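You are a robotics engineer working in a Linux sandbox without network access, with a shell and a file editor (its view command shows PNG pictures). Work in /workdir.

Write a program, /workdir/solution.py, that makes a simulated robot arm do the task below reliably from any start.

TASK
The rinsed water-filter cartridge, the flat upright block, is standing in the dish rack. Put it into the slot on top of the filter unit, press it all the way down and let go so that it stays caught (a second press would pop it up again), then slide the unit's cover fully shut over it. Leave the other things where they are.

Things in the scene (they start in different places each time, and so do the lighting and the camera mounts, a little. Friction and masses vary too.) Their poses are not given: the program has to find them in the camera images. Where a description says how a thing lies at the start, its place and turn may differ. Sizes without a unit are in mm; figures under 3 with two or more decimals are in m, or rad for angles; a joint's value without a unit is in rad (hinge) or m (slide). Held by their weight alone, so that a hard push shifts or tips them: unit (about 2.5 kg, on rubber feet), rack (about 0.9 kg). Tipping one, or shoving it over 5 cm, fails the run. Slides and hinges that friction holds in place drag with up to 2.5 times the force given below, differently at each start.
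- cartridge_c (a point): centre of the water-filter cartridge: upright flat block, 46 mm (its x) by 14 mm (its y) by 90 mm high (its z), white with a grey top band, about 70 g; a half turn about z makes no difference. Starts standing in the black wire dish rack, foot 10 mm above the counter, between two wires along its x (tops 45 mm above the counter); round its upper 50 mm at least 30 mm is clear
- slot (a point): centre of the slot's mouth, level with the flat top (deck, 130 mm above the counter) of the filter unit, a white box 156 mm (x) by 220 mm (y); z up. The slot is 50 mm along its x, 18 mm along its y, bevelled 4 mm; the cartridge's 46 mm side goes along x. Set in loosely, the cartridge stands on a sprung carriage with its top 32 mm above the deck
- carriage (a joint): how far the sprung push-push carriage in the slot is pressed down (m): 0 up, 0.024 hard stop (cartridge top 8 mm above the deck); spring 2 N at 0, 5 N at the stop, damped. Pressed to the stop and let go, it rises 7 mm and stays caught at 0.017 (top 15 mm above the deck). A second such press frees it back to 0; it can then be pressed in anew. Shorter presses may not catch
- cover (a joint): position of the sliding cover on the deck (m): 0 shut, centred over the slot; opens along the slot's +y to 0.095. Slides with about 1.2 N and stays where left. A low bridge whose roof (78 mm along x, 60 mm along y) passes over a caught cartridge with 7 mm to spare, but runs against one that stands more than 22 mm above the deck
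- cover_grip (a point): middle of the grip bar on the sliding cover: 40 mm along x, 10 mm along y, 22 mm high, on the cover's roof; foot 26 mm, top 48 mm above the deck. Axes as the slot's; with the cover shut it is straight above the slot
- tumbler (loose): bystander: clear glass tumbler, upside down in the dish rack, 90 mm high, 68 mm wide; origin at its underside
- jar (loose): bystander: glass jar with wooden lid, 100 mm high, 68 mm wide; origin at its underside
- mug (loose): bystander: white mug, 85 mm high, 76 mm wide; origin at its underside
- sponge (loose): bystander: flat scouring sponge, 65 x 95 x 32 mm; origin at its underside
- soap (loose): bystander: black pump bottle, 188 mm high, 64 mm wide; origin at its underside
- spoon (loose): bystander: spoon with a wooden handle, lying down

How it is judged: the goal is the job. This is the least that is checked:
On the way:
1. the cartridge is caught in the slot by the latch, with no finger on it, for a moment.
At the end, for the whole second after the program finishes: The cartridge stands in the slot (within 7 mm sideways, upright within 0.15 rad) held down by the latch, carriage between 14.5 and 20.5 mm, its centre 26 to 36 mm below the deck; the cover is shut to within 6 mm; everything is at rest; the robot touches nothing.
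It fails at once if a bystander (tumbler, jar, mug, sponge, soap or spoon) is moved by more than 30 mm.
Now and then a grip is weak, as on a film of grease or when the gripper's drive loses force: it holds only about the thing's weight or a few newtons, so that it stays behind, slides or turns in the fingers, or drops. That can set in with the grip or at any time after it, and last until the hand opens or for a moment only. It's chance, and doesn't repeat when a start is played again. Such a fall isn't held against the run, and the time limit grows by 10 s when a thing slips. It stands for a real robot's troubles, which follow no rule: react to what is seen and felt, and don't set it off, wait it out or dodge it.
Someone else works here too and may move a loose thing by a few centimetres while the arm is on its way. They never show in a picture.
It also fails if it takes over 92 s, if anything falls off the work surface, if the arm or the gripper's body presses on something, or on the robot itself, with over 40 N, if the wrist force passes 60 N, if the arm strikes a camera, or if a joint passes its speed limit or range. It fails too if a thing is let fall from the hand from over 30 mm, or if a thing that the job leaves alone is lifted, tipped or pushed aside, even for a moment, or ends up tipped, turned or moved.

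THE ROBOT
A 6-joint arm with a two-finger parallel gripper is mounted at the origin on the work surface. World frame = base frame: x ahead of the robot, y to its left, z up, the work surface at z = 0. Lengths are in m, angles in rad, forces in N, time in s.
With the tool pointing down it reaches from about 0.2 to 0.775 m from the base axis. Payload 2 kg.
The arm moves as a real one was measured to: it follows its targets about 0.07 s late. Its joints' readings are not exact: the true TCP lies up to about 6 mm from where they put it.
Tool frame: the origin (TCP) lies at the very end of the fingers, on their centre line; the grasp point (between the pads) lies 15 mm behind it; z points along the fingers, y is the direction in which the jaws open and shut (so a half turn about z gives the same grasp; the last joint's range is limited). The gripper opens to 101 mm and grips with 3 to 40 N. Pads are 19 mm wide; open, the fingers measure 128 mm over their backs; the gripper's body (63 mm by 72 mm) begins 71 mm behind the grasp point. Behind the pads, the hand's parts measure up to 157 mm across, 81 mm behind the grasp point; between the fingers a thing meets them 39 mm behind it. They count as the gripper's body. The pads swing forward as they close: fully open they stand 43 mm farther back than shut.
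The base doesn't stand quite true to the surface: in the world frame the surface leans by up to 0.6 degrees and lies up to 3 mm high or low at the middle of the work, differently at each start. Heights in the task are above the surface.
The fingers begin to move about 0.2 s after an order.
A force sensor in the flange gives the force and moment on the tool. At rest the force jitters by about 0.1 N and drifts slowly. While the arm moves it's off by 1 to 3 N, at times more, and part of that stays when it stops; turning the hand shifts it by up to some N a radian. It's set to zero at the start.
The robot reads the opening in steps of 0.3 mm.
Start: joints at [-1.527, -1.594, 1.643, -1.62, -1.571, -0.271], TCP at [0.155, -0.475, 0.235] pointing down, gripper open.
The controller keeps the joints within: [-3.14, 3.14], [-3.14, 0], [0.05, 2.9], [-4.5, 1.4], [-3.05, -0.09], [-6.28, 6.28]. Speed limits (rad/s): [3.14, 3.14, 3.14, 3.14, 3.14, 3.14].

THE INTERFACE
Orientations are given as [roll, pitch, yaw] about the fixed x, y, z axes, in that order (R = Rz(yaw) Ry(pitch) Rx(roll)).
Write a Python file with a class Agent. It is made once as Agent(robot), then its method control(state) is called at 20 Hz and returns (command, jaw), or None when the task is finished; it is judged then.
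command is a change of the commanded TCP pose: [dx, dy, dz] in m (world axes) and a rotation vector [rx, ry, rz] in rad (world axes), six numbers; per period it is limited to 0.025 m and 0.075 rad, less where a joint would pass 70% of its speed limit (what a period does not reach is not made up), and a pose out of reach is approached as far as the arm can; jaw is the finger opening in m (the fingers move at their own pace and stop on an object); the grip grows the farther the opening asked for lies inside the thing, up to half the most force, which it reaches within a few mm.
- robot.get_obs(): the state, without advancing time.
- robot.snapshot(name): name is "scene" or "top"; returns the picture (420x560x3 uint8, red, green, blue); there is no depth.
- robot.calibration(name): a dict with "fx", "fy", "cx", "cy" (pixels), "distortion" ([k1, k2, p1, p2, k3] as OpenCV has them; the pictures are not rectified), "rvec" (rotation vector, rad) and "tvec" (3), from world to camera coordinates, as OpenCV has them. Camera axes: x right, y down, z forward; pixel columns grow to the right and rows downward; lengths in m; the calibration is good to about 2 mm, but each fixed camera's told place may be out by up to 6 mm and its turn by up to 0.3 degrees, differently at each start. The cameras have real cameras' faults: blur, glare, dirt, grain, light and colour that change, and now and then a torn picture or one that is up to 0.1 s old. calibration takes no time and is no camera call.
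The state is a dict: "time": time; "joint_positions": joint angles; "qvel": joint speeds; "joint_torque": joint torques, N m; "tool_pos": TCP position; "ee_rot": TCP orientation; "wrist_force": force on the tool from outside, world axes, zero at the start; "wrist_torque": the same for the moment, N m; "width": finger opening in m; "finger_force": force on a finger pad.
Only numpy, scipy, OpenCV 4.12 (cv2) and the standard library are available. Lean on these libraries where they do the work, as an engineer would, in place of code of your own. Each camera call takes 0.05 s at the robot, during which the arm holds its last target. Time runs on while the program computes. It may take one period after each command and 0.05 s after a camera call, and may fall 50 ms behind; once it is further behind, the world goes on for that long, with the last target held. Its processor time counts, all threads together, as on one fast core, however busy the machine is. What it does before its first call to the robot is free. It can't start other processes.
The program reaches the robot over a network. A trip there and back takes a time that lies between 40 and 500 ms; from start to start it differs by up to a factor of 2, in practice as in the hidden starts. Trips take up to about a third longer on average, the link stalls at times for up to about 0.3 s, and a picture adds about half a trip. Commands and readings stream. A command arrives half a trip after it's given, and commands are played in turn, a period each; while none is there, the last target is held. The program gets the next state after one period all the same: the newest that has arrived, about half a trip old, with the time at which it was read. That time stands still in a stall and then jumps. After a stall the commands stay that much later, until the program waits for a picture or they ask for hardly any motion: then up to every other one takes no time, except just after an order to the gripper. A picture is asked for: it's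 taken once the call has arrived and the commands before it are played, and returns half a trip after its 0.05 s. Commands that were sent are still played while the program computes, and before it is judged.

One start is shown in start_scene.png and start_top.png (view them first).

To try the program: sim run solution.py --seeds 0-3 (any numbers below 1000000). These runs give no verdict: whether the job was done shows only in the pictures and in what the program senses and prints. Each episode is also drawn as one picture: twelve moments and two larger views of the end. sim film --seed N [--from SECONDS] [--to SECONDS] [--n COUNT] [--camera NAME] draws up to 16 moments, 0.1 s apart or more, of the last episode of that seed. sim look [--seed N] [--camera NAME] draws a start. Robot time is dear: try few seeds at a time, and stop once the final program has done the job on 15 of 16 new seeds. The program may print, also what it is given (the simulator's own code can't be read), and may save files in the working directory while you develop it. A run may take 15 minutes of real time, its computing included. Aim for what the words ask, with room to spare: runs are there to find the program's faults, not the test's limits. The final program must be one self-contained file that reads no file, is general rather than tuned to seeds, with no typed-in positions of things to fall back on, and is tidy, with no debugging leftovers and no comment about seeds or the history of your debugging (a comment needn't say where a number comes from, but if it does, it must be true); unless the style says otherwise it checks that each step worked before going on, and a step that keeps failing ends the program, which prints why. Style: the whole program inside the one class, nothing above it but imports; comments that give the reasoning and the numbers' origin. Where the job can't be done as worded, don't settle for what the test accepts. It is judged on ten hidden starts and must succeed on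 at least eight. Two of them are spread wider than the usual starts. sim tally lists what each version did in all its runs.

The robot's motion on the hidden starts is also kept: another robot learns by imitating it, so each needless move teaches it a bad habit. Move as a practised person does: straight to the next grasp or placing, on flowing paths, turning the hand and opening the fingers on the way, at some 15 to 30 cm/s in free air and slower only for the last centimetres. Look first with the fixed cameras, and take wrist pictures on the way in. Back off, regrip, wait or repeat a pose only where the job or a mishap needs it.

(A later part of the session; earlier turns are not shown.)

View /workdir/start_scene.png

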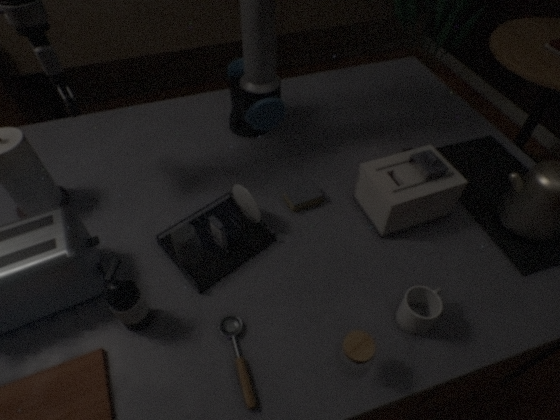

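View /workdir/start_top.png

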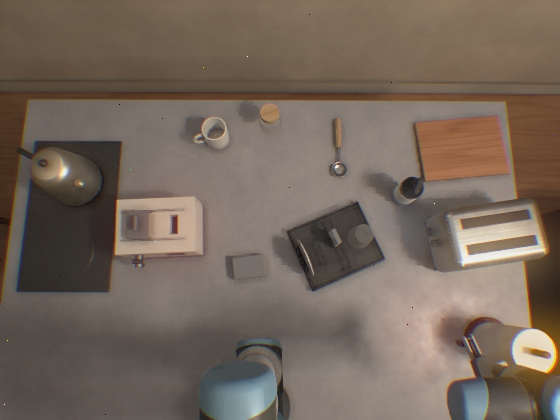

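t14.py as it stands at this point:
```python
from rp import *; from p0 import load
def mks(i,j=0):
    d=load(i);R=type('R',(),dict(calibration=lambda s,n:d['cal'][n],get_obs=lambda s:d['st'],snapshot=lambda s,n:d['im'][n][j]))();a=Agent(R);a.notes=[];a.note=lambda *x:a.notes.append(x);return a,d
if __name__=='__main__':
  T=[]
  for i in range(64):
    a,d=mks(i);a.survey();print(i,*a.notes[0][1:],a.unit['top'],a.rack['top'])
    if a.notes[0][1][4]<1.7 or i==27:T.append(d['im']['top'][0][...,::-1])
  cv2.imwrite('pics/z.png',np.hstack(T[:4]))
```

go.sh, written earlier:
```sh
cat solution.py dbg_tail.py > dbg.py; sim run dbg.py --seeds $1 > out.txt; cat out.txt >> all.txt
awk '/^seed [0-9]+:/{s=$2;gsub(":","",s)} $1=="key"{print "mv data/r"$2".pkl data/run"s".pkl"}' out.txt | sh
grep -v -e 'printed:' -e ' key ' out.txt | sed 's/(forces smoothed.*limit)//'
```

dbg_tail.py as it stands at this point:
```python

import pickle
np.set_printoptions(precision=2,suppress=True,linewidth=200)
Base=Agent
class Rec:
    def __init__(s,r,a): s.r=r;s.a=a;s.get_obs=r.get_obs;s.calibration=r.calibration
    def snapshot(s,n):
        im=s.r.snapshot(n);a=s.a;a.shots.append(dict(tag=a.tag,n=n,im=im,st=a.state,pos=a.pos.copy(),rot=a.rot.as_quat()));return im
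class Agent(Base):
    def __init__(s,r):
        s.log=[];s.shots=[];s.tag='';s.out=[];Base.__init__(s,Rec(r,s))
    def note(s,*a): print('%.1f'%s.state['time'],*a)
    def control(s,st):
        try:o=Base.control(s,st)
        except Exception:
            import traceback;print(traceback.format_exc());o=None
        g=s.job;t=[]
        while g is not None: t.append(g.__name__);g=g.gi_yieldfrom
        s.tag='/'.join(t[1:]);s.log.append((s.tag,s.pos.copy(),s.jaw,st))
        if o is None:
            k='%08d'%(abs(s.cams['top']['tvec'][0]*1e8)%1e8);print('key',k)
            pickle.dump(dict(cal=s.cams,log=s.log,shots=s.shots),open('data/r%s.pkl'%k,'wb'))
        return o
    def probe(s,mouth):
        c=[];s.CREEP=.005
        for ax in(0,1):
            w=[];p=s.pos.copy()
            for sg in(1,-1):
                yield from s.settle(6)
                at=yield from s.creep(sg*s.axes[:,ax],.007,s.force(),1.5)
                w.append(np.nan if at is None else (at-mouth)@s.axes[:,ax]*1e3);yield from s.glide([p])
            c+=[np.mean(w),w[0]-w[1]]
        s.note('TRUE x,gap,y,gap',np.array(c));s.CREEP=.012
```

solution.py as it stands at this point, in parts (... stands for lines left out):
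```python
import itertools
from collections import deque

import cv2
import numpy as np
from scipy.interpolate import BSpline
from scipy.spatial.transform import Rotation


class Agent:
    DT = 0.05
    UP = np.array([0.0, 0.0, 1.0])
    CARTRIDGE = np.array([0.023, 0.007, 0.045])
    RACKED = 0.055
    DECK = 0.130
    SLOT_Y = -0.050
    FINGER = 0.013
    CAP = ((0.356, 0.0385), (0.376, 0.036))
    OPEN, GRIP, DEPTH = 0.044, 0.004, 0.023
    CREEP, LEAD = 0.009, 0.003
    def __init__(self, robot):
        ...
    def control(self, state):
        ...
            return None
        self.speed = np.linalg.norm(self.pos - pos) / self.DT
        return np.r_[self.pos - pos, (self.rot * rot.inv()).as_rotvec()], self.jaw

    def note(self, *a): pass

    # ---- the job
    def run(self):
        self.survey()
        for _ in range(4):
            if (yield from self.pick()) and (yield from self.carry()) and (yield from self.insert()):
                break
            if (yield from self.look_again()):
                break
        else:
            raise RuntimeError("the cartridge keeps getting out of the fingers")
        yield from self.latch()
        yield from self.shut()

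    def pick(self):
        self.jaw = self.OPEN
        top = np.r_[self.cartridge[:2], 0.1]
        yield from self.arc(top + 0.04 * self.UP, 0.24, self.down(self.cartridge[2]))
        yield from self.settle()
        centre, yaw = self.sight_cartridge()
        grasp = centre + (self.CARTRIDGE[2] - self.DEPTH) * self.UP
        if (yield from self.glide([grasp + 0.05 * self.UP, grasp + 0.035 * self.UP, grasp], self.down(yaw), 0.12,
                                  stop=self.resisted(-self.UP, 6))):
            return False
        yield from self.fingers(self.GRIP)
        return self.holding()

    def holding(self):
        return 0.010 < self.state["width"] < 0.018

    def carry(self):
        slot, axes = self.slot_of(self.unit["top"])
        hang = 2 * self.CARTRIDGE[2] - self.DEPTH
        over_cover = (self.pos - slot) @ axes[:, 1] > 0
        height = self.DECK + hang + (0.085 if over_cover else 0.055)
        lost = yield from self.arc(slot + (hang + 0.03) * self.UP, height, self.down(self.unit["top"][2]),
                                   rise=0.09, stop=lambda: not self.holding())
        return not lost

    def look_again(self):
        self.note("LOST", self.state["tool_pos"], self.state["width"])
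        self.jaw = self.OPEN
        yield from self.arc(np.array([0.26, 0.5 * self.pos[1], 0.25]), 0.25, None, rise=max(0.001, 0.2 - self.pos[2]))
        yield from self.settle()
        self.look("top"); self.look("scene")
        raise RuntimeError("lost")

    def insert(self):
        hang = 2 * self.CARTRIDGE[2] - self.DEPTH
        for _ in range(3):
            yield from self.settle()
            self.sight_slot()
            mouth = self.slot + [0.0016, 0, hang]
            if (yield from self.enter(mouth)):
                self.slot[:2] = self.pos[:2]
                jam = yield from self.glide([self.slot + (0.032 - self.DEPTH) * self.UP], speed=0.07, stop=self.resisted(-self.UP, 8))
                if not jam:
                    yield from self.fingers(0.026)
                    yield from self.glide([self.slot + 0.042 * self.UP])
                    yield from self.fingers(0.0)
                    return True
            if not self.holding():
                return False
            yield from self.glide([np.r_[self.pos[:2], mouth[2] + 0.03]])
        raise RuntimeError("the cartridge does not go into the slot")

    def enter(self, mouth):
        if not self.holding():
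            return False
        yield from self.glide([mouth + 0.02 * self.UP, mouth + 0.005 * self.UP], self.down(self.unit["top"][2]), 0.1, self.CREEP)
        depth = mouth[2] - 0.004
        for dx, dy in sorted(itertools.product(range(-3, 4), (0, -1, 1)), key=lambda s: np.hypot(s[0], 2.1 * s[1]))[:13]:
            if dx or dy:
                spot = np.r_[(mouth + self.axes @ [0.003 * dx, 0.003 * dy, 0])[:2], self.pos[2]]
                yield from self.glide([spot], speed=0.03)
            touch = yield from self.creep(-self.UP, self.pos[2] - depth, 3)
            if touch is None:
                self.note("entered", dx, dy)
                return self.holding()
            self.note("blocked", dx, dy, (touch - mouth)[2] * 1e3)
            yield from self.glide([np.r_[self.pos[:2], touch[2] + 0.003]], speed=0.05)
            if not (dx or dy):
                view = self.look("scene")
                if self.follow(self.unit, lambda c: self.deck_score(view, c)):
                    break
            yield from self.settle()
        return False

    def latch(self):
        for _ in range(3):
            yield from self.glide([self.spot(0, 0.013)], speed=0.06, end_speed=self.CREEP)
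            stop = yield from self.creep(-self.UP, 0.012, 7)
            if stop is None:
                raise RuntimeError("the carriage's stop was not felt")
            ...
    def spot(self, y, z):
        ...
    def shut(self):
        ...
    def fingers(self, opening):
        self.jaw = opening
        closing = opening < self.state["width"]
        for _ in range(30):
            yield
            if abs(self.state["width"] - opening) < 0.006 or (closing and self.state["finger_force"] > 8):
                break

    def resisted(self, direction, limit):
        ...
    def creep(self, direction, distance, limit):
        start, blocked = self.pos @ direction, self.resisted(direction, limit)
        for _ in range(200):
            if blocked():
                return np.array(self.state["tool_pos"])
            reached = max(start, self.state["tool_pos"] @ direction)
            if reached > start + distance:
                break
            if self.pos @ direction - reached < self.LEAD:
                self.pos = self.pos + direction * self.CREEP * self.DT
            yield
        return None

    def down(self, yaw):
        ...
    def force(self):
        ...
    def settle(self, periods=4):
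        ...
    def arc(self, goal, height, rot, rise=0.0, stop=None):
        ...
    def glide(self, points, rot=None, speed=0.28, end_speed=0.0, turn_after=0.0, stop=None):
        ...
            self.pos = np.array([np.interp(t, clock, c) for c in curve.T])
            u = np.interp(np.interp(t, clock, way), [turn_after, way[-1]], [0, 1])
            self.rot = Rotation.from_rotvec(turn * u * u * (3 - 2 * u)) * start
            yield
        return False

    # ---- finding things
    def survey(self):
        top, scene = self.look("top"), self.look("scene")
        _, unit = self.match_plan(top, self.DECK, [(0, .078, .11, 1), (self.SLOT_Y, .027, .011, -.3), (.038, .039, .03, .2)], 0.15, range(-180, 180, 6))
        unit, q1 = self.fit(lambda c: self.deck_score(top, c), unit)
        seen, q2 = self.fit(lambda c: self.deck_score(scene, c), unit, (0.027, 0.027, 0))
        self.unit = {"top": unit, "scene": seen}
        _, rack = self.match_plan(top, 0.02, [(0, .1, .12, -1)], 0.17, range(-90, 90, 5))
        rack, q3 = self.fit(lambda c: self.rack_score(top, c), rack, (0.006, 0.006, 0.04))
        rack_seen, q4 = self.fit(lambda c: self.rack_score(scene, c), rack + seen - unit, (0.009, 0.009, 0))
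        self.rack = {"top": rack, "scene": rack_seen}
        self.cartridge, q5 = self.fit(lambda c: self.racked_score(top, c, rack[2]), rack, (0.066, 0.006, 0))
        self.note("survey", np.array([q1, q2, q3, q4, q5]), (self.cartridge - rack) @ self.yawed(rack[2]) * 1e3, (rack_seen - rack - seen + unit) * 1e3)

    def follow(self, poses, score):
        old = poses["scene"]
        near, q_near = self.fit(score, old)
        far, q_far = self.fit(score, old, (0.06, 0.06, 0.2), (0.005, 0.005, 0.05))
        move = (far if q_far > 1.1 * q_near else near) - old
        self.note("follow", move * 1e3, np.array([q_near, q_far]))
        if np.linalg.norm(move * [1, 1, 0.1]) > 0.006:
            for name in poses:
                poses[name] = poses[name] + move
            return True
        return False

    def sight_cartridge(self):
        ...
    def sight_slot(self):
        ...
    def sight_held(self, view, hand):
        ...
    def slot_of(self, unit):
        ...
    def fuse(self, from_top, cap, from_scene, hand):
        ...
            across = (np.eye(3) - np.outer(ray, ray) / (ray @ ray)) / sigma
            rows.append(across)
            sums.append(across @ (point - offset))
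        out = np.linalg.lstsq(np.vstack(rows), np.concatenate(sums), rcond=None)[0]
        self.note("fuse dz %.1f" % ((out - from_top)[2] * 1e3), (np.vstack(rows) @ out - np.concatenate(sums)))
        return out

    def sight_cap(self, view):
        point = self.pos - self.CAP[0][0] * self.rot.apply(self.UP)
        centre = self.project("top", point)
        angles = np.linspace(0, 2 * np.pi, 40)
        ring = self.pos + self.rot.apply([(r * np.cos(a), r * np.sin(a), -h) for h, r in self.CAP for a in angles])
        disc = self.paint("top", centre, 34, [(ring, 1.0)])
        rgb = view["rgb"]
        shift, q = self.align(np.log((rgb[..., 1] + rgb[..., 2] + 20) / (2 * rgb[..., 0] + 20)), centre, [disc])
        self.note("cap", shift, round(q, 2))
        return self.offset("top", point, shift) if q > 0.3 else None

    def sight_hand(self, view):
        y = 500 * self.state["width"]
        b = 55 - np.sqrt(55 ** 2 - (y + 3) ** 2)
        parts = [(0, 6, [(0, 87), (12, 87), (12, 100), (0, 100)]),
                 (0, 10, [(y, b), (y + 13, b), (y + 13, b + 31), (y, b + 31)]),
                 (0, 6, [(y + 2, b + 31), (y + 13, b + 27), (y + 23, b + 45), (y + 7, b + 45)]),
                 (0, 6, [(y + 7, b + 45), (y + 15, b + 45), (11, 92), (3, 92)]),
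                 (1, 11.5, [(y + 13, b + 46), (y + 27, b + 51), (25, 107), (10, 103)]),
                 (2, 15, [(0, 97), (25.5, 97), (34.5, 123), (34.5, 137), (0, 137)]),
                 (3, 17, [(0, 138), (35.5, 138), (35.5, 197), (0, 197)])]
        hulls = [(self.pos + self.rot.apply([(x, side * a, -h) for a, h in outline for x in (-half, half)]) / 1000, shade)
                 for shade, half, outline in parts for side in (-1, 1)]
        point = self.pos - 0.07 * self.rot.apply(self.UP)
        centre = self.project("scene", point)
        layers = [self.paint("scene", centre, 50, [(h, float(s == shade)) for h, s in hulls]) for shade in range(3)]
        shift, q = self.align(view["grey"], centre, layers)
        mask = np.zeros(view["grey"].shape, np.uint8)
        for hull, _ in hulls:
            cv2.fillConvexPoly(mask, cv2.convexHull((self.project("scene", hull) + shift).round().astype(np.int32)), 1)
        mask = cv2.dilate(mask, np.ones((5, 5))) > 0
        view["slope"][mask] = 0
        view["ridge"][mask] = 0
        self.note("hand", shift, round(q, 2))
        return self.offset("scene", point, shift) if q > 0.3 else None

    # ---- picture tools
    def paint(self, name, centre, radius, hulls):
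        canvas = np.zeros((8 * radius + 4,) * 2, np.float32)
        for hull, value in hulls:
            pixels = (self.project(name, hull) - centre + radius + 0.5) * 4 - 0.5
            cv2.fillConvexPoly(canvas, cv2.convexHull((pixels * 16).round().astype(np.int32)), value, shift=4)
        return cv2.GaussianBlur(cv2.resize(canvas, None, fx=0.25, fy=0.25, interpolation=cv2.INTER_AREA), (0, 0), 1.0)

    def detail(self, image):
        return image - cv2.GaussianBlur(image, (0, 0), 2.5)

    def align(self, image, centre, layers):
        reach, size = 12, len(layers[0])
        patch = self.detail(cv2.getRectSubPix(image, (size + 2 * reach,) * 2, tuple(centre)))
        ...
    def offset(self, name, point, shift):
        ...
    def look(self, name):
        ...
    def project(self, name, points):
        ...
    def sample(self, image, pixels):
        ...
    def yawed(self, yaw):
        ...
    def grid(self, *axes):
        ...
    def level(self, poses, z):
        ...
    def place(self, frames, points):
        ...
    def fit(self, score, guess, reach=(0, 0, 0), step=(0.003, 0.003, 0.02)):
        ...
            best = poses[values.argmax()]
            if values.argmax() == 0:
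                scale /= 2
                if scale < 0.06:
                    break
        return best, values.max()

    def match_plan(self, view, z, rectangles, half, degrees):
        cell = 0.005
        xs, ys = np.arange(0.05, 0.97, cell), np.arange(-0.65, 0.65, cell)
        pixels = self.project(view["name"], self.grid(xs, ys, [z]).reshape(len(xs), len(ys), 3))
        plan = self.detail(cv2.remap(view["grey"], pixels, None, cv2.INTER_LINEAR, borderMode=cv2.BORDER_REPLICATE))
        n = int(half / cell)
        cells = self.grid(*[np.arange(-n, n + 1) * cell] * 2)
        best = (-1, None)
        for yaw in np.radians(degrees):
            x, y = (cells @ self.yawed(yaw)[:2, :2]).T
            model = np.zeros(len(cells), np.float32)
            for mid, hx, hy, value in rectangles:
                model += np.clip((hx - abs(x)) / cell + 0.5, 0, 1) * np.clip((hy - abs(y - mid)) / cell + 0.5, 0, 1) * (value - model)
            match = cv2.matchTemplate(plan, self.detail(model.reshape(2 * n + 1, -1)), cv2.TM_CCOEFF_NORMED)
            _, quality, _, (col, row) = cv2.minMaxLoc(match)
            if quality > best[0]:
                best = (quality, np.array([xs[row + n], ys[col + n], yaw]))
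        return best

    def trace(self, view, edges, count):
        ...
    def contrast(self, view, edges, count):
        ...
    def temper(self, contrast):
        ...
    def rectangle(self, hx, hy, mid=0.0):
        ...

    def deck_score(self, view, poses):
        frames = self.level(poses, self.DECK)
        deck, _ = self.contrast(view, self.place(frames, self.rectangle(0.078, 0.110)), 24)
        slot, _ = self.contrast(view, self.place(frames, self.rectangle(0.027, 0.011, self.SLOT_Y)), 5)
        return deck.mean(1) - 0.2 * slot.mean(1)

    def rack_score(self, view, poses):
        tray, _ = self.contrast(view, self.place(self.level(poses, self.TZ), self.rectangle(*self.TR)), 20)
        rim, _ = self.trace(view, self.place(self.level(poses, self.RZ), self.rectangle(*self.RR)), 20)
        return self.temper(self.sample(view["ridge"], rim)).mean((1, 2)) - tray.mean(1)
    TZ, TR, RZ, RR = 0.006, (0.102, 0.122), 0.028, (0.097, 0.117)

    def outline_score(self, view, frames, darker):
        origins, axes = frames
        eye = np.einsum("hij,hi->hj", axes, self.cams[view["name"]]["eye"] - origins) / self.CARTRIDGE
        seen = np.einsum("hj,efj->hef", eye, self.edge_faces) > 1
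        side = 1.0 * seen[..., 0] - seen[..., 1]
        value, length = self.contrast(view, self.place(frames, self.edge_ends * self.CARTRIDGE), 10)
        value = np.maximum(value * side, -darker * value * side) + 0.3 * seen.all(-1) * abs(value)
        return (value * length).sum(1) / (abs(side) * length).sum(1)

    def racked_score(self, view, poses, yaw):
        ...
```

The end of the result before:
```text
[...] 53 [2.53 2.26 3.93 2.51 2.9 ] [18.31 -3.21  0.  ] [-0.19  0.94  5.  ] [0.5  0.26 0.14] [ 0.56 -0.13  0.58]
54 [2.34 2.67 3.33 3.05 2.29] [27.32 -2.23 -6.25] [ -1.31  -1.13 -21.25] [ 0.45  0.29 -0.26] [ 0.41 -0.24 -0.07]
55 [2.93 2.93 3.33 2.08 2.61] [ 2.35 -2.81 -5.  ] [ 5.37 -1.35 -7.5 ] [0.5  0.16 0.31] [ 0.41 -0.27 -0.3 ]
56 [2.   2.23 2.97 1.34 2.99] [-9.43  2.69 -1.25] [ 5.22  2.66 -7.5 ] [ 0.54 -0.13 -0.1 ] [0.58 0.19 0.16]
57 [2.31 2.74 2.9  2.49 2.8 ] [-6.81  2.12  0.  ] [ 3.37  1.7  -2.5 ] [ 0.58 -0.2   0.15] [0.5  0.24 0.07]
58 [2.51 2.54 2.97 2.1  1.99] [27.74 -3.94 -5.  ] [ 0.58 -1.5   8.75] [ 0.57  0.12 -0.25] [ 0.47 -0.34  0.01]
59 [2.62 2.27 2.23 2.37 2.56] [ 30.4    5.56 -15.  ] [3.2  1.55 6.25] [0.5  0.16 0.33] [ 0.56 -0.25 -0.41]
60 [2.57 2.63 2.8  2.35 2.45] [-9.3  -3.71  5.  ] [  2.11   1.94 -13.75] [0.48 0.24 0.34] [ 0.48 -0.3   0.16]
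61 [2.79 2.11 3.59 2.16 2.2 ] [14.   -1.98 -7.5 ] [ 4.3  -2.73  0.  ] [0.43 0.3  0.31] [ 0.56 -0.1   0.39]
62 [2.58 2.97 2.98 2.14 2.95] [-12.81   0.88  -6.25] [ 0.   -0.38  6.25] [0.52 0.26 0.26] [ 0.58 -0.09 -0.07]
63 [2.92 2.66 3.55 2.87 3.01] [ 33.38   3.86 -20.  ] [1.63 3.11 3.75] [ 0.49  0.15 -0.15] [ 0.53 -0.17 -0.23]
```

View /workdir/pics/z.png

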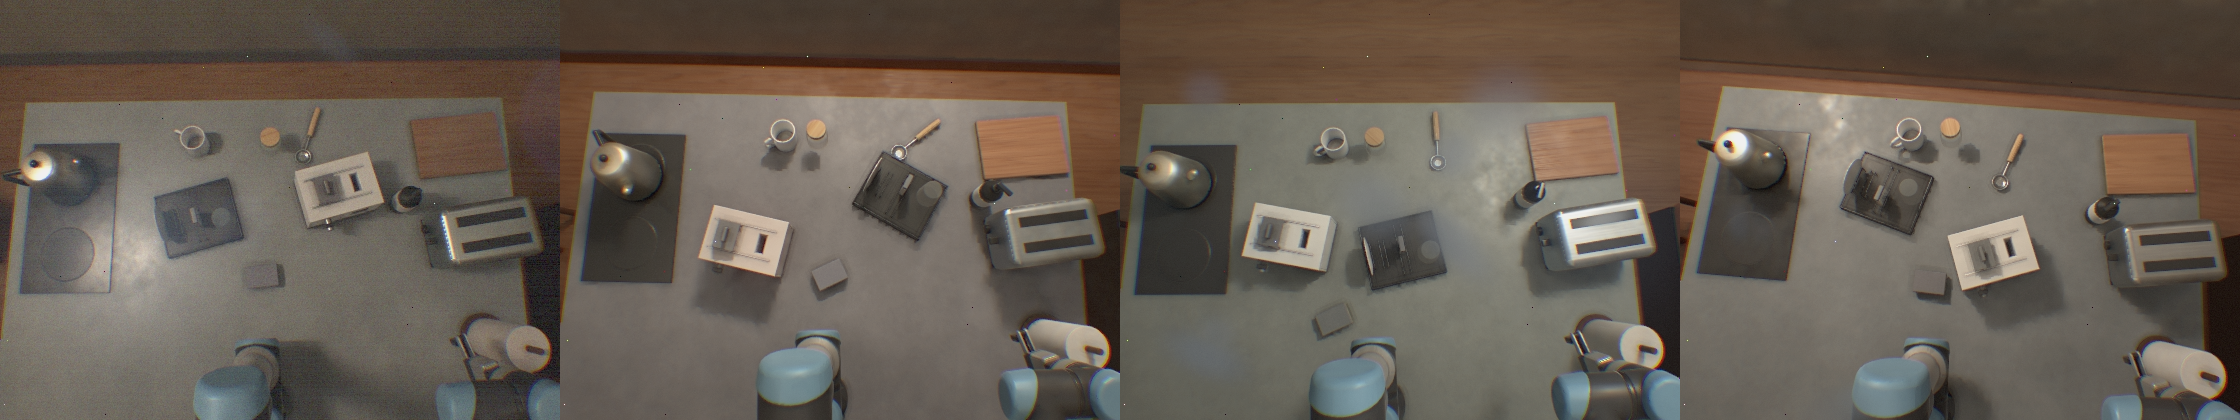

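```bash
cd /workdir; python3 - <<'E'
t=open('solution.py').read()
def swap(a,b,new):
    global t
    i=t.index(a);j=t.index(b,i);t=t[:i]+new+t[j:]
def rep(a,b):
    global t
    assert a in t,a
    t=t.replace(a,b)
swap("    def survey(self)","    def follow",'''    def survey(self):
        for _ in range(3):
            top, scene = self.look("top"), self.look("scene")
            deck = [(0, 0.078, 0.110, 1), (self.SLOT_Y, 0.027, 0.011, -0.3), (0.038, 0.039, 0.030, 0.2)]
            unit, q1 = self.find(top, self.deck_score, self.DECK, deck, range(-180, 180, 6))
            rack, q2 = self.find(top, self.rack_score, 0.02, [(0, 0.1, 0.12, -1)], range(-90, 90, 5))
            unit_seen, q3 = self.fit(lambda c: self.deck_score(scene, c), unit, (0.027, 0.027, 0))
            rack_seen, q4 = self.fit(lambda c: self.rack_score(scene, c), rack + unit_seen - unit, (0.009, 0.009, 0))
            self.unit, self.rack = {"top": unit, "scene": unit_seen}, {"top": rack, "scene": rack_seen}
            self.cartridge, q5 = self.fit(lambda c: self.racked_score(top, c, rack[2]), rack, (0.066, 0.006, 0))
            self.note("survey", np.array([q1, q2, q3, q4, q5]), (self.cartridge - rack) @ self.yawed(rack[2]) * 1e3, (rack_seen - rack - unit_seen + unit) * 1e3)
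            if min(q1, q2, q3, q5) > 0.8:
                return
        raise RuntimeError("not seen")

''')
swap("    def match_plan","    def trace",'''    def find(self, view, score, z, rectangles, degrees):
        cell, n = 0.005, 32
        xs, ys = np.arange(0.05, 0.97, cell), np.arange(-0.65, 0.65, cell)
        pixels = self.project(view["name"], self.grid(xs, ys, [z]).reshape(len(xs), len(ys), 3))
        plan = np.tanh(self.detail(self.sample(view["grey"], pixels)) / 0.06)
        cells = self.grid(*[np.arange(-n, n + 1) * cell] * 2)
        peaks = []
        for yaw in np.radians(degrees):
            x, y = (cells @ self.yawed(yaw)[:2, :2]).T
            model = np.zeros(len(cells), np.float32)
            for mid, hx, hy, value in rectangles:
                inside = np.minimum(hx - abs(x), hy - abs(y - mid))
                model += np.clip(inside / cell + 0.5, 0, 1) * (value - model)
            match = cv2.matchTemplate(plan, self.detail(model.reshape(2 * n + 1, -1)), cv2.TM_CCORR)
            _, height, _, (col, row) = cv2.minMaxLoc(match)
            peaks.append((height, xs[row + n], ys[col + n], yaw))
        fits = [self.fit(lambda c: score(view, c), np.array(peak[1:]), (0.012, 0.012, 0.02)) for peak in sorted(peaks)[-6:]]
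        return max(fits, key=lambda found: found[1])

''')
swap("    def sight_hand","    def detail",'''    def sight_hand(self, view):
        y = 500 * self.state["width"]
        b = 55 - np.sqrt(55 ** 2 - (y + 3) ** 2)
        plate = [(y + 14, b + 48.5), (y + 20, b + 43.5), (y + 28, b + 49.5), (25, 107), (10, 103)]
        finger = [(0, 0, -8.5, 8.5, [(y, b), (y + 13, b), (y + 13, b + 31), (y, b + 31)]),
                  (1, 2, -10, -6, plate),
                  (0, 0, -6, 6, [(0, 90), (12, 90), (12, 100), (0, 100)]),
                  (0, 0, -6.5, 6.5, [(y + 2, b + 31), (y + 13, b + 27), (y + 23, b + 45), (y + 22, b + 56), (y + 7, b + 45)]),
                  (0, 0, -7, 7, [(y + 6.5, b + 45), (y + 18.5, b + 45), (11, 92), (3, 92)]),
                  (1, 2, 6, 10, plate)]
        trunk = [(3, 4, 14, [(24.5, 96.5), (33.5, 123), (33.5, 137)]),
                 (5, 6, 15, [(33.5, 137), (33.5, 195.5)]),
                 (7, 7, 16.5, [(22.5, 195.5), (22.5, 230)])]
        front, near = np.where(self.rot.inv().apply(self.cams["scene"]["eye"] - self.pos)[:2] > 0, 1, -1)
        parts = [(*part, [(k * u, h) for u, h in outline]) for *part, outline in finger for k in (-near, near)]
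        parts += [(side, face, -x, x, [(k * u, h) for u, h in outline for k in (-1, 1)]) for side, face, x, outline in trunk]
        hulls = [(self.pos + self.rot.apply([(front * x, u, -h) for u, h in outline for x in xs]) / 1000, shade)
                 for side, face, x0, x1, outline in parts for xs, shade in (((x0, x1), side), ((x1,), face))]
        offset = self.align("scene", view["grey"] ** 2, self.pos - 0.1 * self.rot.apply(self.UP), hulls, 60, 7)
        mask = np.zeros(view["grey"].shape, np.uint8)
        for hull, _ in hulls:
            pixels = self.project("scene", hull if offset is None else hull + offset)
            cv2.fillConvexPoly(mask, cv2.convexHull(pixels.round().astype(np.int32)), 1)
        mask = cv2.dilate(mask, np.ones((5, 5))) > 0
        view["slope"][mask] = 0
        view["ridge"][mask] = 0
        return offset

    # ---- picture tools
''')
swap("    def sight_cap","    def sight_hand",'''    def sight_cap(self, view):
        rims = [(r * np.cos(a), r * np.sin(a), -h) for h, r in self.CAP for a in np.linspace(0, 2 * np.pi, 40)]
        cap = self.pos + self.rot.apply(rims)
        red, green, blue = cv2.split(view["rgb"])
        return self.align("top", np.log((green + blue + 20) / (2 * red + 20)), cap.mean(0), [(cap, 0)], 34, 1)

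''')
swap("    def align","    def look(",'''    def align(self, name, image, point, hulls, radius, trusted):
        reach, size, centre = 14, 2 * radius + 1, self.project(name, point)
        canvas = np.full((4 * size, 4 * size), 255, np.uint8)
        for hull, shade in hulls:
            pixels = (self.project(name, hull) - centre + radius + 0.5) * 4 - 0.5
            cv2.fillConvexPoly(canvas, cv2.convexHull((pixels * 16).round().astype(np.int32)), shade, shift=4)
        layers = [cv2.resize(np.float32(canvas == shade), (size, size), interpolation=cv2.INTER_AREA)
                  for shade in range(hulls[-1][1] + 1)]
        support = cv2.dilate(np.float32(sum(layers[:trusted]) > 0.5), np.ones((7, 7)))
        layers = np.array([support * self.detail(cv2.GaussianBlur(l, (0, 0), 1.3)) for l in layers if l.sum() > 1])
        basis = np.linalg.qr(layers.reshape(len(layers), -1).T)[0].T.reshape(layers.shape)
        patch = self.detail(cv2.getRectSubPix(image, (size + 2 * reach,) * 2, tuple(centre)))
        explained = sum(cv2.matchTemplate(patch, b, cv2.TM_CCORR) ** 2 for b in basis)
        match = np.sqrt(explained / (abs(cv2.matchTemplate(patch ** 2, support, cv2.TM_CCORR)) + 1e-6))
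        steps, fine = np.arange(-reach, reach + 1), np.arange(-reach, reach, 0.05)
        _, quality, _, peak = cv2.minMaxLoc(RectBivariateSpline(steps, steps, match)(fine, fine))
        shift, cam = fine[list(peak)], self.cams[name]
        self.note("cap" if name == "top" else "hand", shift, round(quality, 2))
        if quality < 0.35 or abs(shift).max() > reach - 1:
            return None
        return (point - cam["eye"]) @ cam["R"][2] * (shift / [cam["fx"], cam["fy"]]) @ cam["R"][:2]

''')
rep("import BSpline","import BSpline, RectBivariateSpline")
swap("    def rack_score","    def outline_score",'''    def rack_score(self, view, poses):
        def sides(hx, hy, z):
            a, b = self.rectangle(hx, hy).transpose(1, 0, 2)
            cut = np.array([[0.2], [0.5], [0.2], [0.5]]) * (b - a)
            return self.place(self.level(poses, z), np.r_[np.stack([a, a + cut], 1), np.stack([b - cut, b], 1)])

        tray, _ = self.contrast(view, sides(0.102, 0.122, 0.006), 10)
        rim, _ = self.trace(view, sides(0.097, 0.117, 0.028), 10)
        return self.temper(self.sample(view["ridge"], rim)).mean((1, 2)) - tray.mean(1)

''')
swap("    def run(self)","    def latch",'''    def run(self):
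        self.survey()
        for attempt in range(4):
            if (yield from self.pick()) and (yield from self.carry()):
                break
            self.note("LOST", self.state["tool_pos"], self.state["width"])
            if attempt or self.state["tool_pos"][2] > 0.125:
                yield from self.step_back()
                self.survey()
        else:
            raise RuntimeError("the cartridge does not stay in the fingers")
        yield from self.insert()
        yield from self.latch()
        yield from self.shut()

    def pick(self):
        self.jaw = self.OPEN
        hover = np.r_[self.cartridge[:2], 0.14]
        if np.linalg.norm((hover - self.pos)[:2]) < 0.05:
            yield from self.glide([hover])
        else:
            yield from self.arc(hover, 0.24, self.down(self.rack["top"][2]))
        yield from self.settle()
        yield from self.fingers(self.OPEN)
        centre, yaw = self.sight_cartridge()
        grasp = centre + (self.CARTRIDGE[2] - self.DEPTH) * self.UP
        if (yield from self.glide([grasp + 0.05 * self.UP, grasp + 0.035 * self.UP, grasp], self.down(yaw), 0.12,
                                  stop=self.resisted(-self.UP, 6))):
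            return False
        yield from self.fingers(self.GRIP)
        return self.holding()

    def holding(self):
        return 0.010 < self.state["width"] < 0.019

    def carry(self):
        slot, axes = self.slot_of(self.unit["top"])
        over_cover = (self.pos - slot) @ axes[:, 1] > 0
        height = self.DECK + self.HANG + (0.085 if over_cover else 0.055)
        lost = yield from self.arc(slot + (self.HANG + 0.03) * self.UP, height, self.down(self.unit["top"][2]),
                                   rise=0.09, stop=lambda: not self.holding())
        return not lost

    def step_back(self):
        self.jaw = self.OPEN
        yield from self.arc(np.array([0.26, 0.5 * self.pos[1], 0.25]), 0.25, None, rise=max(0.001, 0.2 - self.pos[2]))
        yield from self.settle()

    def insert(self):
        for _ in range(3):
            yield from self.settle()
            self.sight_slot()
            mouth = self.slot + [self.BIAS, 0, self.HANG]
            if (yield from self.enter(mouth)):
                self.slot[:2] = self.pos[:2]
                jam = yield from self.glide([self.spot(0, 0.032 - self.DEPTH)], speed=0.06, stop=self.resisted(-self.UP, 8))
                if not jam:
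                    yield from self.fingers(0.026)
                    yield from self.glide([self.spot(0, 0.042)])
                    yield from self.fingers(0.0)
                    return
            yield from self.glide([np.r_[self.pos[:2], mouth[2] + 0.03]])
        raise RuntimeError("the cartridge does not go into the slot")
    HANG, BIAS = 0.067, 0.001

    def enter(self, mouth):
        yield from self.glide([mouth + 0.02 * self.UP, mouth + 0.005 * self.UP], self.down(self.unit["top"][2]), 0.08, self.CREEP)
        depth = mouth[2] - 0.005
        for dx, dy in sorted(itertools.product(range(-3, 4), (0, -1, 1)), key=lambda s: np.hypot(s[0], 1.5 * s[1]))[:15]:
            if dx or dy:
                spot = np.r_[(mouth + self.axes @ [0.003 * dx, 0.003 * dy, 0])[:2], self.pos[2]]
                yield from self.glide([spot], speed=0.03)
            touch = yield from self.creep(-self.UP, self.pos[2] - depth, 1.5)
            if touch is None:
                self.note("entered", dx, dy)
                return True
            self.note("blocked", dx, dy, (touch - mouth)[2] * 1e3)
            depth = min(depth, self.pos[2] - 0.003)
            yield from self.glide([np.r_[self.pos[:2], touch[2] + 0.0025]], speed=0.05)
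            if not (dx or dy):
                view = self.look("scene")
                if self.follow(self.unit, lambda c: self.deck_score(view, c)):
                    break
            yield from self.settle()
        return False

''')
rep('''        for _ in range(30):
            yield
            if abs(self.state["width"] - opening) < 0.006 or (closing and self.state["finger_force"] > 8):
                break
''','''        for _ in range(24):
            if abs(self.state["width"] - opening) < 0.005 or (closing and self.state["finger_force"] > 8):
                break
            yield
''')
rep('''        for _ in range(200):
            if blocked():
''','''        pad = self.state["finger_force"]
        for _ in range(200):
            if blocked() and abs(self.state["finger_force"] - pad) > 0.3:
''')
open('solution.py','w').write(t)
d=open('dbg_tail.py').read().replace("s.force(),1.5)","2)").replace("s.CREEP=.012","s.CREEP=Base.CREEP").replace("at=yield from s.creep(","at=yield from s.creep2(")
d+='''    def creep2(s,d,L,lim):
        b=s.resisted(d,lim)
        for i in range(int(L/.00025)):
            if b():return np.array(s.state['tool_pos'])
            s.pos=s.pos+d*.00025;yield
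    def enter(s,mouth):
        r=yield from Base.enter(s,mouth)
        if r and PROBE: yield from s.glide([s.pos-.003*s.UP]);yield from s.probe(mouth)
        return r
PROBE=1
'''
open('dbg_tail.py','w').write(d)
E
python3 t14.py | cut -c1-90
```

```text
0 [2.8  2.85 2.46 1.97 2.25] [29.03  7.6   2.5 ] [  0.17  11.01 -11.25] [ 0.5  -0.09  0.15
1 [2.25 2.53 2.84 2.19 2.7 ] [-26.94  -1.35  -1.25] [ 1.62  0.63 -8.75] [ 0.6   0.17 -0.07
2 [2.97 3.99 2.77 2.92 3.27] [10.83  3.63 -7.5 ] [ -1.5    0.75 -23.75] [ 0.61 -0.21 -0.31
3 [2.67 3.27 2.41 2.56 3.27] [-21.93   4.31  -1.25] [ 3.65  2.53 -6.25] [ 0.54  0.13 -0.24
4 [2.85 3.03 2.34 2.14 2.7 ] [5.47 2.73 0.  ] [  1.91   0.28 -10.  ] [ 0.51 -0.25 -0.23] [
5 [2.37 3.15 3.   2.82 3.07] [31.29 -2.06  0.  ] [  8.43  -4.57 -17.5 ] [ 0.5   0.28 -0.32
6 [2.53 3.53 2.15 2.59 2.67] [-21.37   0.19  -3.75] [ 0.    0.19 13.75] [ 0.46 -0.15 -0.11
7 [2.74 3.9  2.48 2.55 3.05] [ 0.24 -0.35 -5.  ] [  4.6   -3.6  -11.25] [0.57 0.26 0.23] [
8 [2.91 3.76 2.8  2.56 2.94] [0.76 3.13 8.75] [ 2.69 -5.01  5.  ] [ 0.57 -0.2  -0.09] [0.5
9 [2.11 3.47 2.92 2.72 3.28] [ -1.94   0.54 -12.5 ] [  1.59  -4.53 -10.  ] [0.64 0.23 0.29
10 [2.73 3.31 2.85 2.03 2.78] [30.16  4.05 -2.5 ] [ 0.94 -2.5   5.  ] [ 0.61 -0.27  0.23] 
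11 [1.74 2.37 2.01 2.78 2.29] [7.3  2.23 0.  ] [  4.21   0.78 -10.  ] [ 0.44 -0.27 -0.26] 
12 [2.63 4.2  2.16 2.27 2.47] [23.35 -3.68 -0.  ] [-1.88  6.52  5.  ] [ 0.45  0.17 -0.27] 
13 [2.52 2.68 2.61 3.21 1.38] [-2.49  3.45  7.5 ] [ 3.46  1.16 -1.25] [ 0.62 -0.22  0.26] 
14 [2.63 3.63 2.44 3.1  2.18] [ 6.34 -2.76  1.25] [2.65 0.85 3.75] [0.57 0.27 0.16] [ 0.51
15 [3.03 2.75 2.7  2.95 2.62] [29.25  4.5   7.5 ] [-2.63  4.68 -2.5 ] [ 0.6  -0.14 -0.11] 
16 [2.49 4.29 2.2  2.54 3.17] [19.26 -2.52 -5.  ] [ 1.13 -0.19  1.25] [0.54 0.26 0.25] [ 0
17 [2.86 3.35 2.69 2.57 2.84] [-26.95   1.49  -3.75] [-0.85  1.86 -6.25] [ 0.49 -0.13  0.0
18 [1.85 2.53 2.32 2.29 2.83] [-20.47  -0.26   5.  ] [  2.67  -2.14 -11.25] [0.58 0.18 0.0
19 [2.53 3.6  2.18 2.95 1.81] [ 28.57  -3.45 -10.  ] [ 4.11 -4.81 -2.5 ] [0.44 0.29 0.03] 
20 [2.65 3.75 2.9  2.83 2.82] [-0.12 -1.18 -3.75] [ -0.75  -1.69 -17.5 ] [0.48 0.23 0.34] 
21 [2.74 3.92 1.68 1.8  2.08] [14.41  3.98  6.25] [ 3.53  0.92 -3.75] [ 0.57 -0.21 -0.27] 
22 [2.98 3.31 2.71 2.55 2.53] [ 6.27 -2.47  0.  ] [  3.03   2.43 -26.25] [0.56 0.29 0.23] 
23 [2.91 4.06 2.61 2.76 2.63] [ 1.26  3.83 -3.75] [5.52 0.81 1.25] [ 0.5  -0.21 -0.2 ] [ 0
24 [2.81 3.19 2.85 2.7  3.39] [20.85  0.34 -2.5 ] [ 3.32 -0.81 -5.  ] [ 0.41  0.26 -0.29] 
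25 [2.82 3.16 2.41 2.41 2.55] [-14.43   1.04  -1.25] [3.74 2.35 0.  ] [ 0.41 -0.18  0.21] 
26 [2.86 2.88 3.06 3.01 2.68] [-14.     1.13   6.25] [ 3.12 -0.5  -7.5 ] [ 0.6  -0.2  -0.2
27 [2.92 2.83 2.13 2.67 2.83] [29.15  0.39  2.5 ] [  1.6    2.46 -10.  ] [ 0.45  0.22 -0.2
28 [2.94 2.79 2.37 3.08 2.6 ] [19.1   2.78 -2.5 ] [2.36 4.65 0.  ] [ 0.51 -0.2   0.32] [0.
29 [2.88 3.17 1.91 1.93 2.46] [-14.09   5.79   2.5 ] [  7.83   0.05 -10.  ] [ 0.59 -0.13 -
30 [3.2  2.93 2.69 2.8  2.97] [7.46 0.52 2.5 ] [ 6.72 -0.97  2.5 ] [ 0.54 -0.26 -0.27] [ 0
31 [2.76 2.97 2.72 2.04 2.29] [-8.83 -2.35  1.25] [ 6.07 -4.16 -2.5 ] [ 0.61  0.06 -0.23] 
32 [2.3  3.12 2.57 2.71 2.82] [-0.75  0.27 -5.  ] [2.35 0.99 7.5 ] [0.44 0.15 0.12] [ 0.52
33 [3.05 3.37 2.98 1.64 2.77] [  3.72  -1.03 -12.5 ] [2.85 1.01 3.75] [0.45 0.19 0.03] [ 0
34 [3.02 3.53 2.52 3.18 2.64] [30.92  3.96  5.  ] [0.42 4.12 5.  ] [ 0.46 -0.23  0.28] [ 0
35 [2.28 2.94 2.1  2.58 2.24] [23.4  -3.58  2.5 ] [ 0.43 -1.9  -2.5 ] [0.43 0.29 0.29] [ 0
36 [2.88 3.01 2.38 2.73 2.13] [-18.25   1.84   0.  ] [4.85 0.03 8.75] [ 0.52 -0.21  0.26] 
37 [2.12 3.1  2.9  2.75 3.08] [-22.98   0.93  -7.5 ] [-4.48  1.83  0.  ] [ 0.46  0.18 -0.3
38 [2.89 3.83 1.92 2.02 2.73] [1.44 2.05 0.  ] [  5.47   0.84 -10.  ] [ 0.5 -0.3 -0. ] [ 0
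39 [2.77 2.89 2.25 2.59 2.28] [ 12.16  -1.5  -13.75] [ 2.92  1.25 20.  ] [ 0.48  0.26 -0.1
40 [2.77 3.11 2.58 2.67 3.36] [14.34  0.14  0.  ] [  3.93  -4.82 -20.  ] [ 0.54  0.19 -0.1
41 [2.52 2.22 2.31 3.34 2.08] [8.73 1.66 5.  ] [3.84 2.36 7.5 ] [ 0.51 -0.24  0.07] [0.54 
42 [2.81 3.1  2.11 2.88 2.29] [-0.98  0.89  0.  ] [-1.93  4.5   7.5 ] [ 0.42 -0.29  0.2 ] 
43 [2.96 3.58 2.68 2.17 3.28] [ 0.36  3.21 -5.  ] [ 5.61  2.44 -2.5 ] [ 0.52 -0.2  -0.16] 
44 [2.79 3.32 1.99 2.61 1.75] [8.94 3.95 2.5 ] [5.2  1.89 6.25] [ 0.55 -0.21 -0.11] [0.55 
45 [2.13 3.18 2.23 2.63 3.1 ] [14.83  3.38  7.5 ] [ 6.19  2.96 10.  ] [ 0.5  -0.13  0.07] 
46 [2.29 3.16 2.15 3.11 3.04] [18.17  2.62  8.75] [ 4.87  0.19 15.  ] [ 0.49 -0.19  0.2 ] 
47 [2.86 3.48 2.69 3.03 2.13] [-16.21   4.59   3.75] [  4.65  -3.41 -11.25] [ 0.58 -0.16  
48 [2.84 3.34 2.77 2.95 2.02] [-15.51   2.03  -1.25] [ 3.    0.77 -2.5 ] [ 0.52 -0.07  0.0
49 [3.1  3.13 2.32 2.49 2.23] [-20.95   2.82   2.5 ] [-0.75  1.5  -1.25] [ 0.44 -0.15  0.3
50 [3.06 2.2  3.02 2.54 3.33] [-12.93   0.63  -2.5 ] [ 4.36 -0.96 -7.5 ] [ 0.43 -0.22  0.0
51 [2.92 3.42 2.71 2.15 2.99] [ 2.18 -1.73 -2.5 ] [ 3.44  0.67 -3.75] [0.46 0.15 0.16] [ 0
52 [2.58 4.06 2.34 3.25 2.85] [ 29.51  -1.78 -22.5 ] [ 0.56 -0.75  1.25] [ 0.54  0.15 -0.3
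53 [2.53 4.18 2.26 2.59 2.9 ] [18.47 -3.31 -1.25] [-0.38  0.75 -1.25] [0.5  0.26 0.14] [ 0
54 [2.34 3.45 2.67 3.08 2.29] [27.53 -2.59 -2.5 ] [ -1.5    0.75 -10.  ] [ 0.45  0.29 -0.2
55 [2.93 3.55 2.93 2.14 2.61] [ 2.35 -2.81 -3.75] [ 4.43 -0.8  -2.5 ] [0.5  0.16 0.31] [ 0
56 [2.   3.21 2.23 1.55 2.99] [-9.37  3.06  2.5 ] [  5.03   2.85 -12.5 ] [ 0.54 -0.13 -0.1
57 [2.31 3.13 2.74 2.87 2.8 ] [-6.82  1.93  2.5 ] [ 3.18  1.33 -2.5 ] [ 0.58 -0.2   0.15] 
58 [2.51 3.15 2.54 2.03 1.99] [27.93 -3.76 -2.5 ] [ 0.95 -1.87 -3.75] [ 0.57  0.12 -0.25] 
59 [2.62 2.11 2.27 2.35 2.53] [ 32.11   5.22 -17.5 ] [ 3.56  0.1  12.5 ] [0.5  0.16 0.33] 
60 [2.57 3.17 2.63 2.52 2.46] [-9.46 -3.5   3.75] [ 1.73  1.38 -3.75] [0.48 0.24 0.34] [ 0
61 [2.79 3.57 2.11 2.29 2.2 ] [14.24 -1.88 -7.5 ] [ 4.29 -2.57 10.  ] [0.43 0.3  0.31] [ 0
62 [2.59 2.69 2.97 2.28 2.95] [-12.81   0.88  -3.75] [-0.19  0.38  2.5 ] [0.52 0.26 0.26] 
63 [2.92 3.31 2.66 2.6  3.01] [ 33.11   4.18 -20.  ] [1.93 3.35 7.5 ] [ 0.49  0.15 -0.15]
```

```bash
cd /workdir; : > pr.txt; for r in 15 17 20-22 24-25 27 30-39; do sh go.sh $r >> pr.txt; done; grep -v -e drawn -e fuse -e survey -e ' cap' -e ' follow' -e ' run$' pr.txt
```

```text
seed 15: ran (28.9 s, 0.1 s of it while the program computed)
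  peaks : {'wrist_N': 24.94, 'joint_speed': 0.23}
    4.5 hand [ 0.7 -1.3] 0.71
    4.5 cart [ -1.67  -2.62 -11.25] [ -1.69  -3.32 -13.75] [2.46 2.53]
    9.2 hand [ 0.1  -0.75] 0.76
    11.9 blocked 0 0 -5.234460914752271
    14.0 entered -1 0
    18.7 TRUE x,gap,y,gap [-2.49  3.89 -0.1   4.09]
    22.8 stop at 5.577522123523012
    26.8 cover at 17.074637288619744
seed 17: ran (26.18 s, 0.1 s of it while the program computed)
  peaks : {'wrist_N': 24.13, 'joint_speed': 0.24}
    4.2 hand [ 1.4 -0.6] 0.89
    4.2 cart [ 0.68  1.49 13.75] [50.82  4.77 -5.  ] [0.4  0.76]
    8.9 hand [0.6  0.05] 0.72
    11.2 entered 0 0
    16.2 TRUE x,gap,y,gap [1.59 4.87 1.43 4.28]
    20.3 stop at 7.127154147596154
    24.1 cover at 17.81969922775766
seed 20: ran (26.35 s, 0.11 s of it while the program computed)
  peaks : {'wrist_N': 31.18, 'joint_speed': 0.22}; upsets: ['unit was moved 26 mm at 8.0 s']
    3.2 hand [-1.05  0.  ] 0.82
    3.2 cart [-0.49  1.41  6.25] [-10.34   3.71  17.5 ] [2.39 2.66]
    8.2 hand [ 0.   -0.55] 0.7
    11.2 entered 0 0
    16.2 TRUE x,gap,y,gap [0.68 4.2  1.72 3.69]
    20.5 stop at 6.662026423965517
    24.2 cover at 20.549716517485965
seed 21: ran (26.33 s, 0.1 s of it while the program computed)
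  peaks : {'wrist_N': 20.99, 'joint_speed': 0.22}
    4.2 hand [ 0.75 -2.75] 0.65
    4.2 cart [ -2.03  -0.54 -28.75] [ -4.91   1.31 -30.  ] [1.77 1.78]
    9.2 hand [-1.25 -3.  ] 0.52
    12.2 entered 0 0
    15.9 TRUE x,gap,y,gap [2.62 4.07 0.44 0.78]
    20.1 stop at 8.800585462986648
    24.2 cover at 16.16910233908495
seed 22: ran (27.16 s, 0.1 s of it while the program computed)
  peaks : {'wrist_N': 27.01, 'joint_speed': 0.22}
    3.3 hand [ 1.1 -2.5] 0.81
    3.3 cart [-0.81  2.78 -2.5 ] [-2.44  3.11 -3.75] [3.45 3.52]
    8.7 hand [ 0.95 -2.8 ] 0.73
    11.6 entered 0 0
    16.3 TRUE x,gap,y,gap [1.01 4.29 3.43 0.82]
    21.2 stop at 4.573710916532164
    24.9 cover at 20.254984353779392
seed 24: ran (28.68 s, 0.08 s of it while the program computed)
  peaks : {'wrist_N': 28.74, 'joint_speed': 0.22}; upsets: ['unit was moved 35 mm at 8.1 s']
    3.1 hand [ 1.25 -0.7 ] 0.8
    3.1 cart [-0.19  0.75 10.  ] [-0.3   0.89  7.5 ] [3.23 3.23]
    8.3 hand [ 0.65 -0.25] 0.78
    11.3 entered 0 0
    17.9 TRUE x,gap,y,gap [ nan  nan 0.43 3.99]
    22.6 stop at 5.488021390309184
    26.5 cover at 17.783483222091352
seed 25: ran (26.35 s, 0.09 s of it while the program computed)
  peaks : {'wrist_N': 35.78, 'joint_speed': 0.34}
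    4.2 hand [-0.4 -0.3] 0.77
    4.2 cart [0.75 0.75 0.  ] [1.49 0.86 0.  ] [2.27 2.28]
    9.4 hand [-0.85 -0.35] 0.77
    11.7 entered 0 0
    16.8 TRUE x,gap,y,gap [-1.55  5.21  1.88  4.43]
    20.8 stop at 6.50800987720887
    24.3 cover at 19.756609702909202
seed 27: ran (28.4 s, 0.08 s of it while the program computed)
  peaks : {'wrist_N': 30.17, 'joint_speed': 0.21}; upsets: ['unit was moved 32 mm at 8.2 s']
    3.4 hand [2.45 1.15] 0.83
    3.4 cart [-1.12  0.75  8.75] [-2.04  1.14 10.  ] [2.8  2.83]
    8.6 hand [1.85 0.3 ] 0.88
    10.3 blocked 0 0 3.8098233172860487
    12.9 entered -1 0
    18.1 TRUE x,gap,y,gap [-2.6   5.33 -0.63  4.01]
    22.4 stop at 8.09626987735773
    26.3 cover at 17.000754451316137
seed 30: ran (27.02 s, 0.09 s of it while the program computed)
  peaks : {'wrist_N': 23.7, 'joint_speed': 0.23}
    4.3 hand [ 2.05 -0.25] 0.84
    4.3 cart [-0.19 -0.75 -1.25] [ 0.19 -0.95 -1.25] [3.15 3.15]
    9.3 hand [ 1.65 -0.9 ] 0.71
    11.7 entered 0 0
    16.9 TRUE x,gap,y,gap [-0.98  4.65 -0.02  4.69]
    21.2 stop at 6.949006965032201
    24.9 cover at 18.06733186509916
seed 31: ran (25.55 s, 0.1 s of it while the program computed)
  peaks : {'wrist_N': 26.17, 'joint_speed': 0.22}; upsets: ['unit was moved 18 mm at 7.7 s']
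    3.1 hand [-1.6  -2.05] 0.9
    3.1 cart [ 0.37  0.   -2.5 ] [ 62.83 -25.98  -1.25] [0.71 1.2 ]
    7.7 hand [-0.35 -3.5 ] 0.83
    10.9 entered 0 0
    14.7 TRUE x,gap,y,gap [1.74 3.11 1.   0.88]
    19.3 stop at 7.0703637174117375
    23.3 cover at 17.2949359970532
seed 32: ran (27.07 s, 0.1 s of it while the program computed)
  peaks : {'wrist_N': 31.92, 'joint_speed': 0.22}
    3.1 hand [-0.45 -3.2 ] 0.85
    3.1 cart [-1.97 -0.71  6.25] [-3.47 -0.7   7.5 ] [2.24 2.27]
    7.7 hand [ 0.1  -3.15] 0.74
    9.9 blocked 0 0 -1.2812577415746984
    12.1 entered -1 0
    17.1 TRUE x,gap,y,gap [-1.81  4.39  1.66  4.23]
    21.4 stop at 6.789191403391487
    25.0 cover at 19.619162544410017
seed 33: ran (27.27 s, 0.08 s of it while the program computed)
  peaks : {'wrist_N': 27.75, 'joint_speed': 0.24}; upsets: ['unit was moved 18 mm at 8.5 s']
    3.0 hand [ 0.   -1.25] 0.7
    3.0 cart [-0.23  7.68 -1.25] [-3.94  8.73 -5.  ] [1.43 1.85]
    7.3 hand [ 0.8 -1.8] 0.84
    9.1 blocked 0 0 -0.25954303554401315
    10.3 hand [ 0.8  -1.75] 0.82
    12.7 entered 0 0
    17.5 TRUE x,gap,y,gap [0.63 3.36 1.01 4.33]
    21.7 stop at 5.346264401210638
    25.2 cover at 19.882945234556335
seed 34: ran (26.64 s, 0.09 s of it while the program computed)
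  peaks : {'wrist_N': 26.97, 'joint_speed': 0.24}
    4.0 hand [ 0.35 -1.8 ] 0.79
    4.0 cart [-1.74 -2.25 -5.  ] [ -0.79  -3.   -11.25] [3.29 3.33]
    9.1 hand [-1.25 -1.55] 0.77
    11.6 entered 0 0
    16.5 TRUE x,gap,y,gap [0.83 4.76 4.01 0.44]
    21.1 stop at 5.178139469629639
    24.5 cover at 20.18985391394124
seed 35: ran (26.62 s, 0.12 s of it while the program computed)
  peaks : {'wrist_N': 32.88, 'joint_speed': 0.25}; upsets: ['unit was moved 22 mm at 8.6 s']
    3.6 hand [-2.75 -0.2 ] 0.88
    3.6 cart [-0.81  3.2   0.  ] [-1.54  4.26  3.75] [0.64 0.73]
    9.1 hand [-1.1  -0.65] 0.77
    12.0 entered 0 0
    16.4 TRUE x,gap,y,gap [-0.22  3.88  1.63  2.63]
    20.6 stop at 7.277276072816918
    24.5 cover at 19.30325432228525
seed 36: ran (26.47 s, 0.1 s of it while the program computed)
  peaks : {'wrist_N': 25.21, 'joint_speed': 0.28}
    4.2 hand [ 2.25 -1.05] 0.92
    4.2 cart [-0.53 -1.67  1.25] [-0.34 -2.2   3.75] [2.05 2.07]
    9.5 hand [ 2.4  -1.55] 0.84
    11.8 entered 0 0
    16.8 TRUE x,gap,y,gap [1.27 4.29 1.41 4.81]
    20.6 stop at 8.02834281221565
    24.4 cover at 18.57008936720234
seed 37: ran (26.72 s, 0.1 s of it while the program computed)
  peaks : {'wrist_N': 33.46, 'joint_speed': 0.22}
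    3.5 hand [2.45 1.4 ] 0.78
    3.5 cart [-2.04  1.07 15.  ] [-17.3    3.07  10.  ] [2.03 2.21]
    8.1 hand [3.  1.6] 0.81
    10.9 entered 0 0
    15.8 TRUE x,gap,y,gap [-1.03  3.64  0.7   3.92]
    20.6 stop at 4.126846155578678
    24.5 cover at 18.690474238613486
seed 38: ran (27.87 s, 0.09 s of it while the program computed)
  peaks : {'wrist_N': 23.5, 'joint_speed': 0.26}; upsets: ['unit was moved 34 mm at 8.5 s']
    3.9 hand [-1.85 -1.35] 0.89
    3.9 cart [ 0.56 -1.88 -0.  ] [ 1.53 -2.65 -1.25] [2.23 2.26]
    9.1 hand [-3.45 -2.6 ] 0.76
    12.2 entered 0 0
    17.5 TRUE x,gap,y,gap [1.83 4.33 1.21 3.97]
    22.0 stop at 7.888295733479267
    25.7 cover at 19.285168419853683
seed 39: ran (26.9 s, 0.09 s of it while the program computed)
  peaks : {'wrist_N': 25.87, 'joint_speed': 0.33}
    3.3 hand [2.35 0.95] 0.75
    3.3 cart [-0.49 -1.2  11.25] [-0.88 -1.33  6.25] [2.85 2.87]
    7.5 hand [3.2  0.35] 0.8
    9.1 blocked 0 0 2.281003428956679
    10.7 blocked -1 0 1.9668972809209762
    12.7 entered 1 0
    16.7 TRUE x,gap,y,gap [ 4.59 -0.55 -0.73  4.61]
    20.9 stop at 7.636377965027058
    24.8 cover at 17.248254510300825
```

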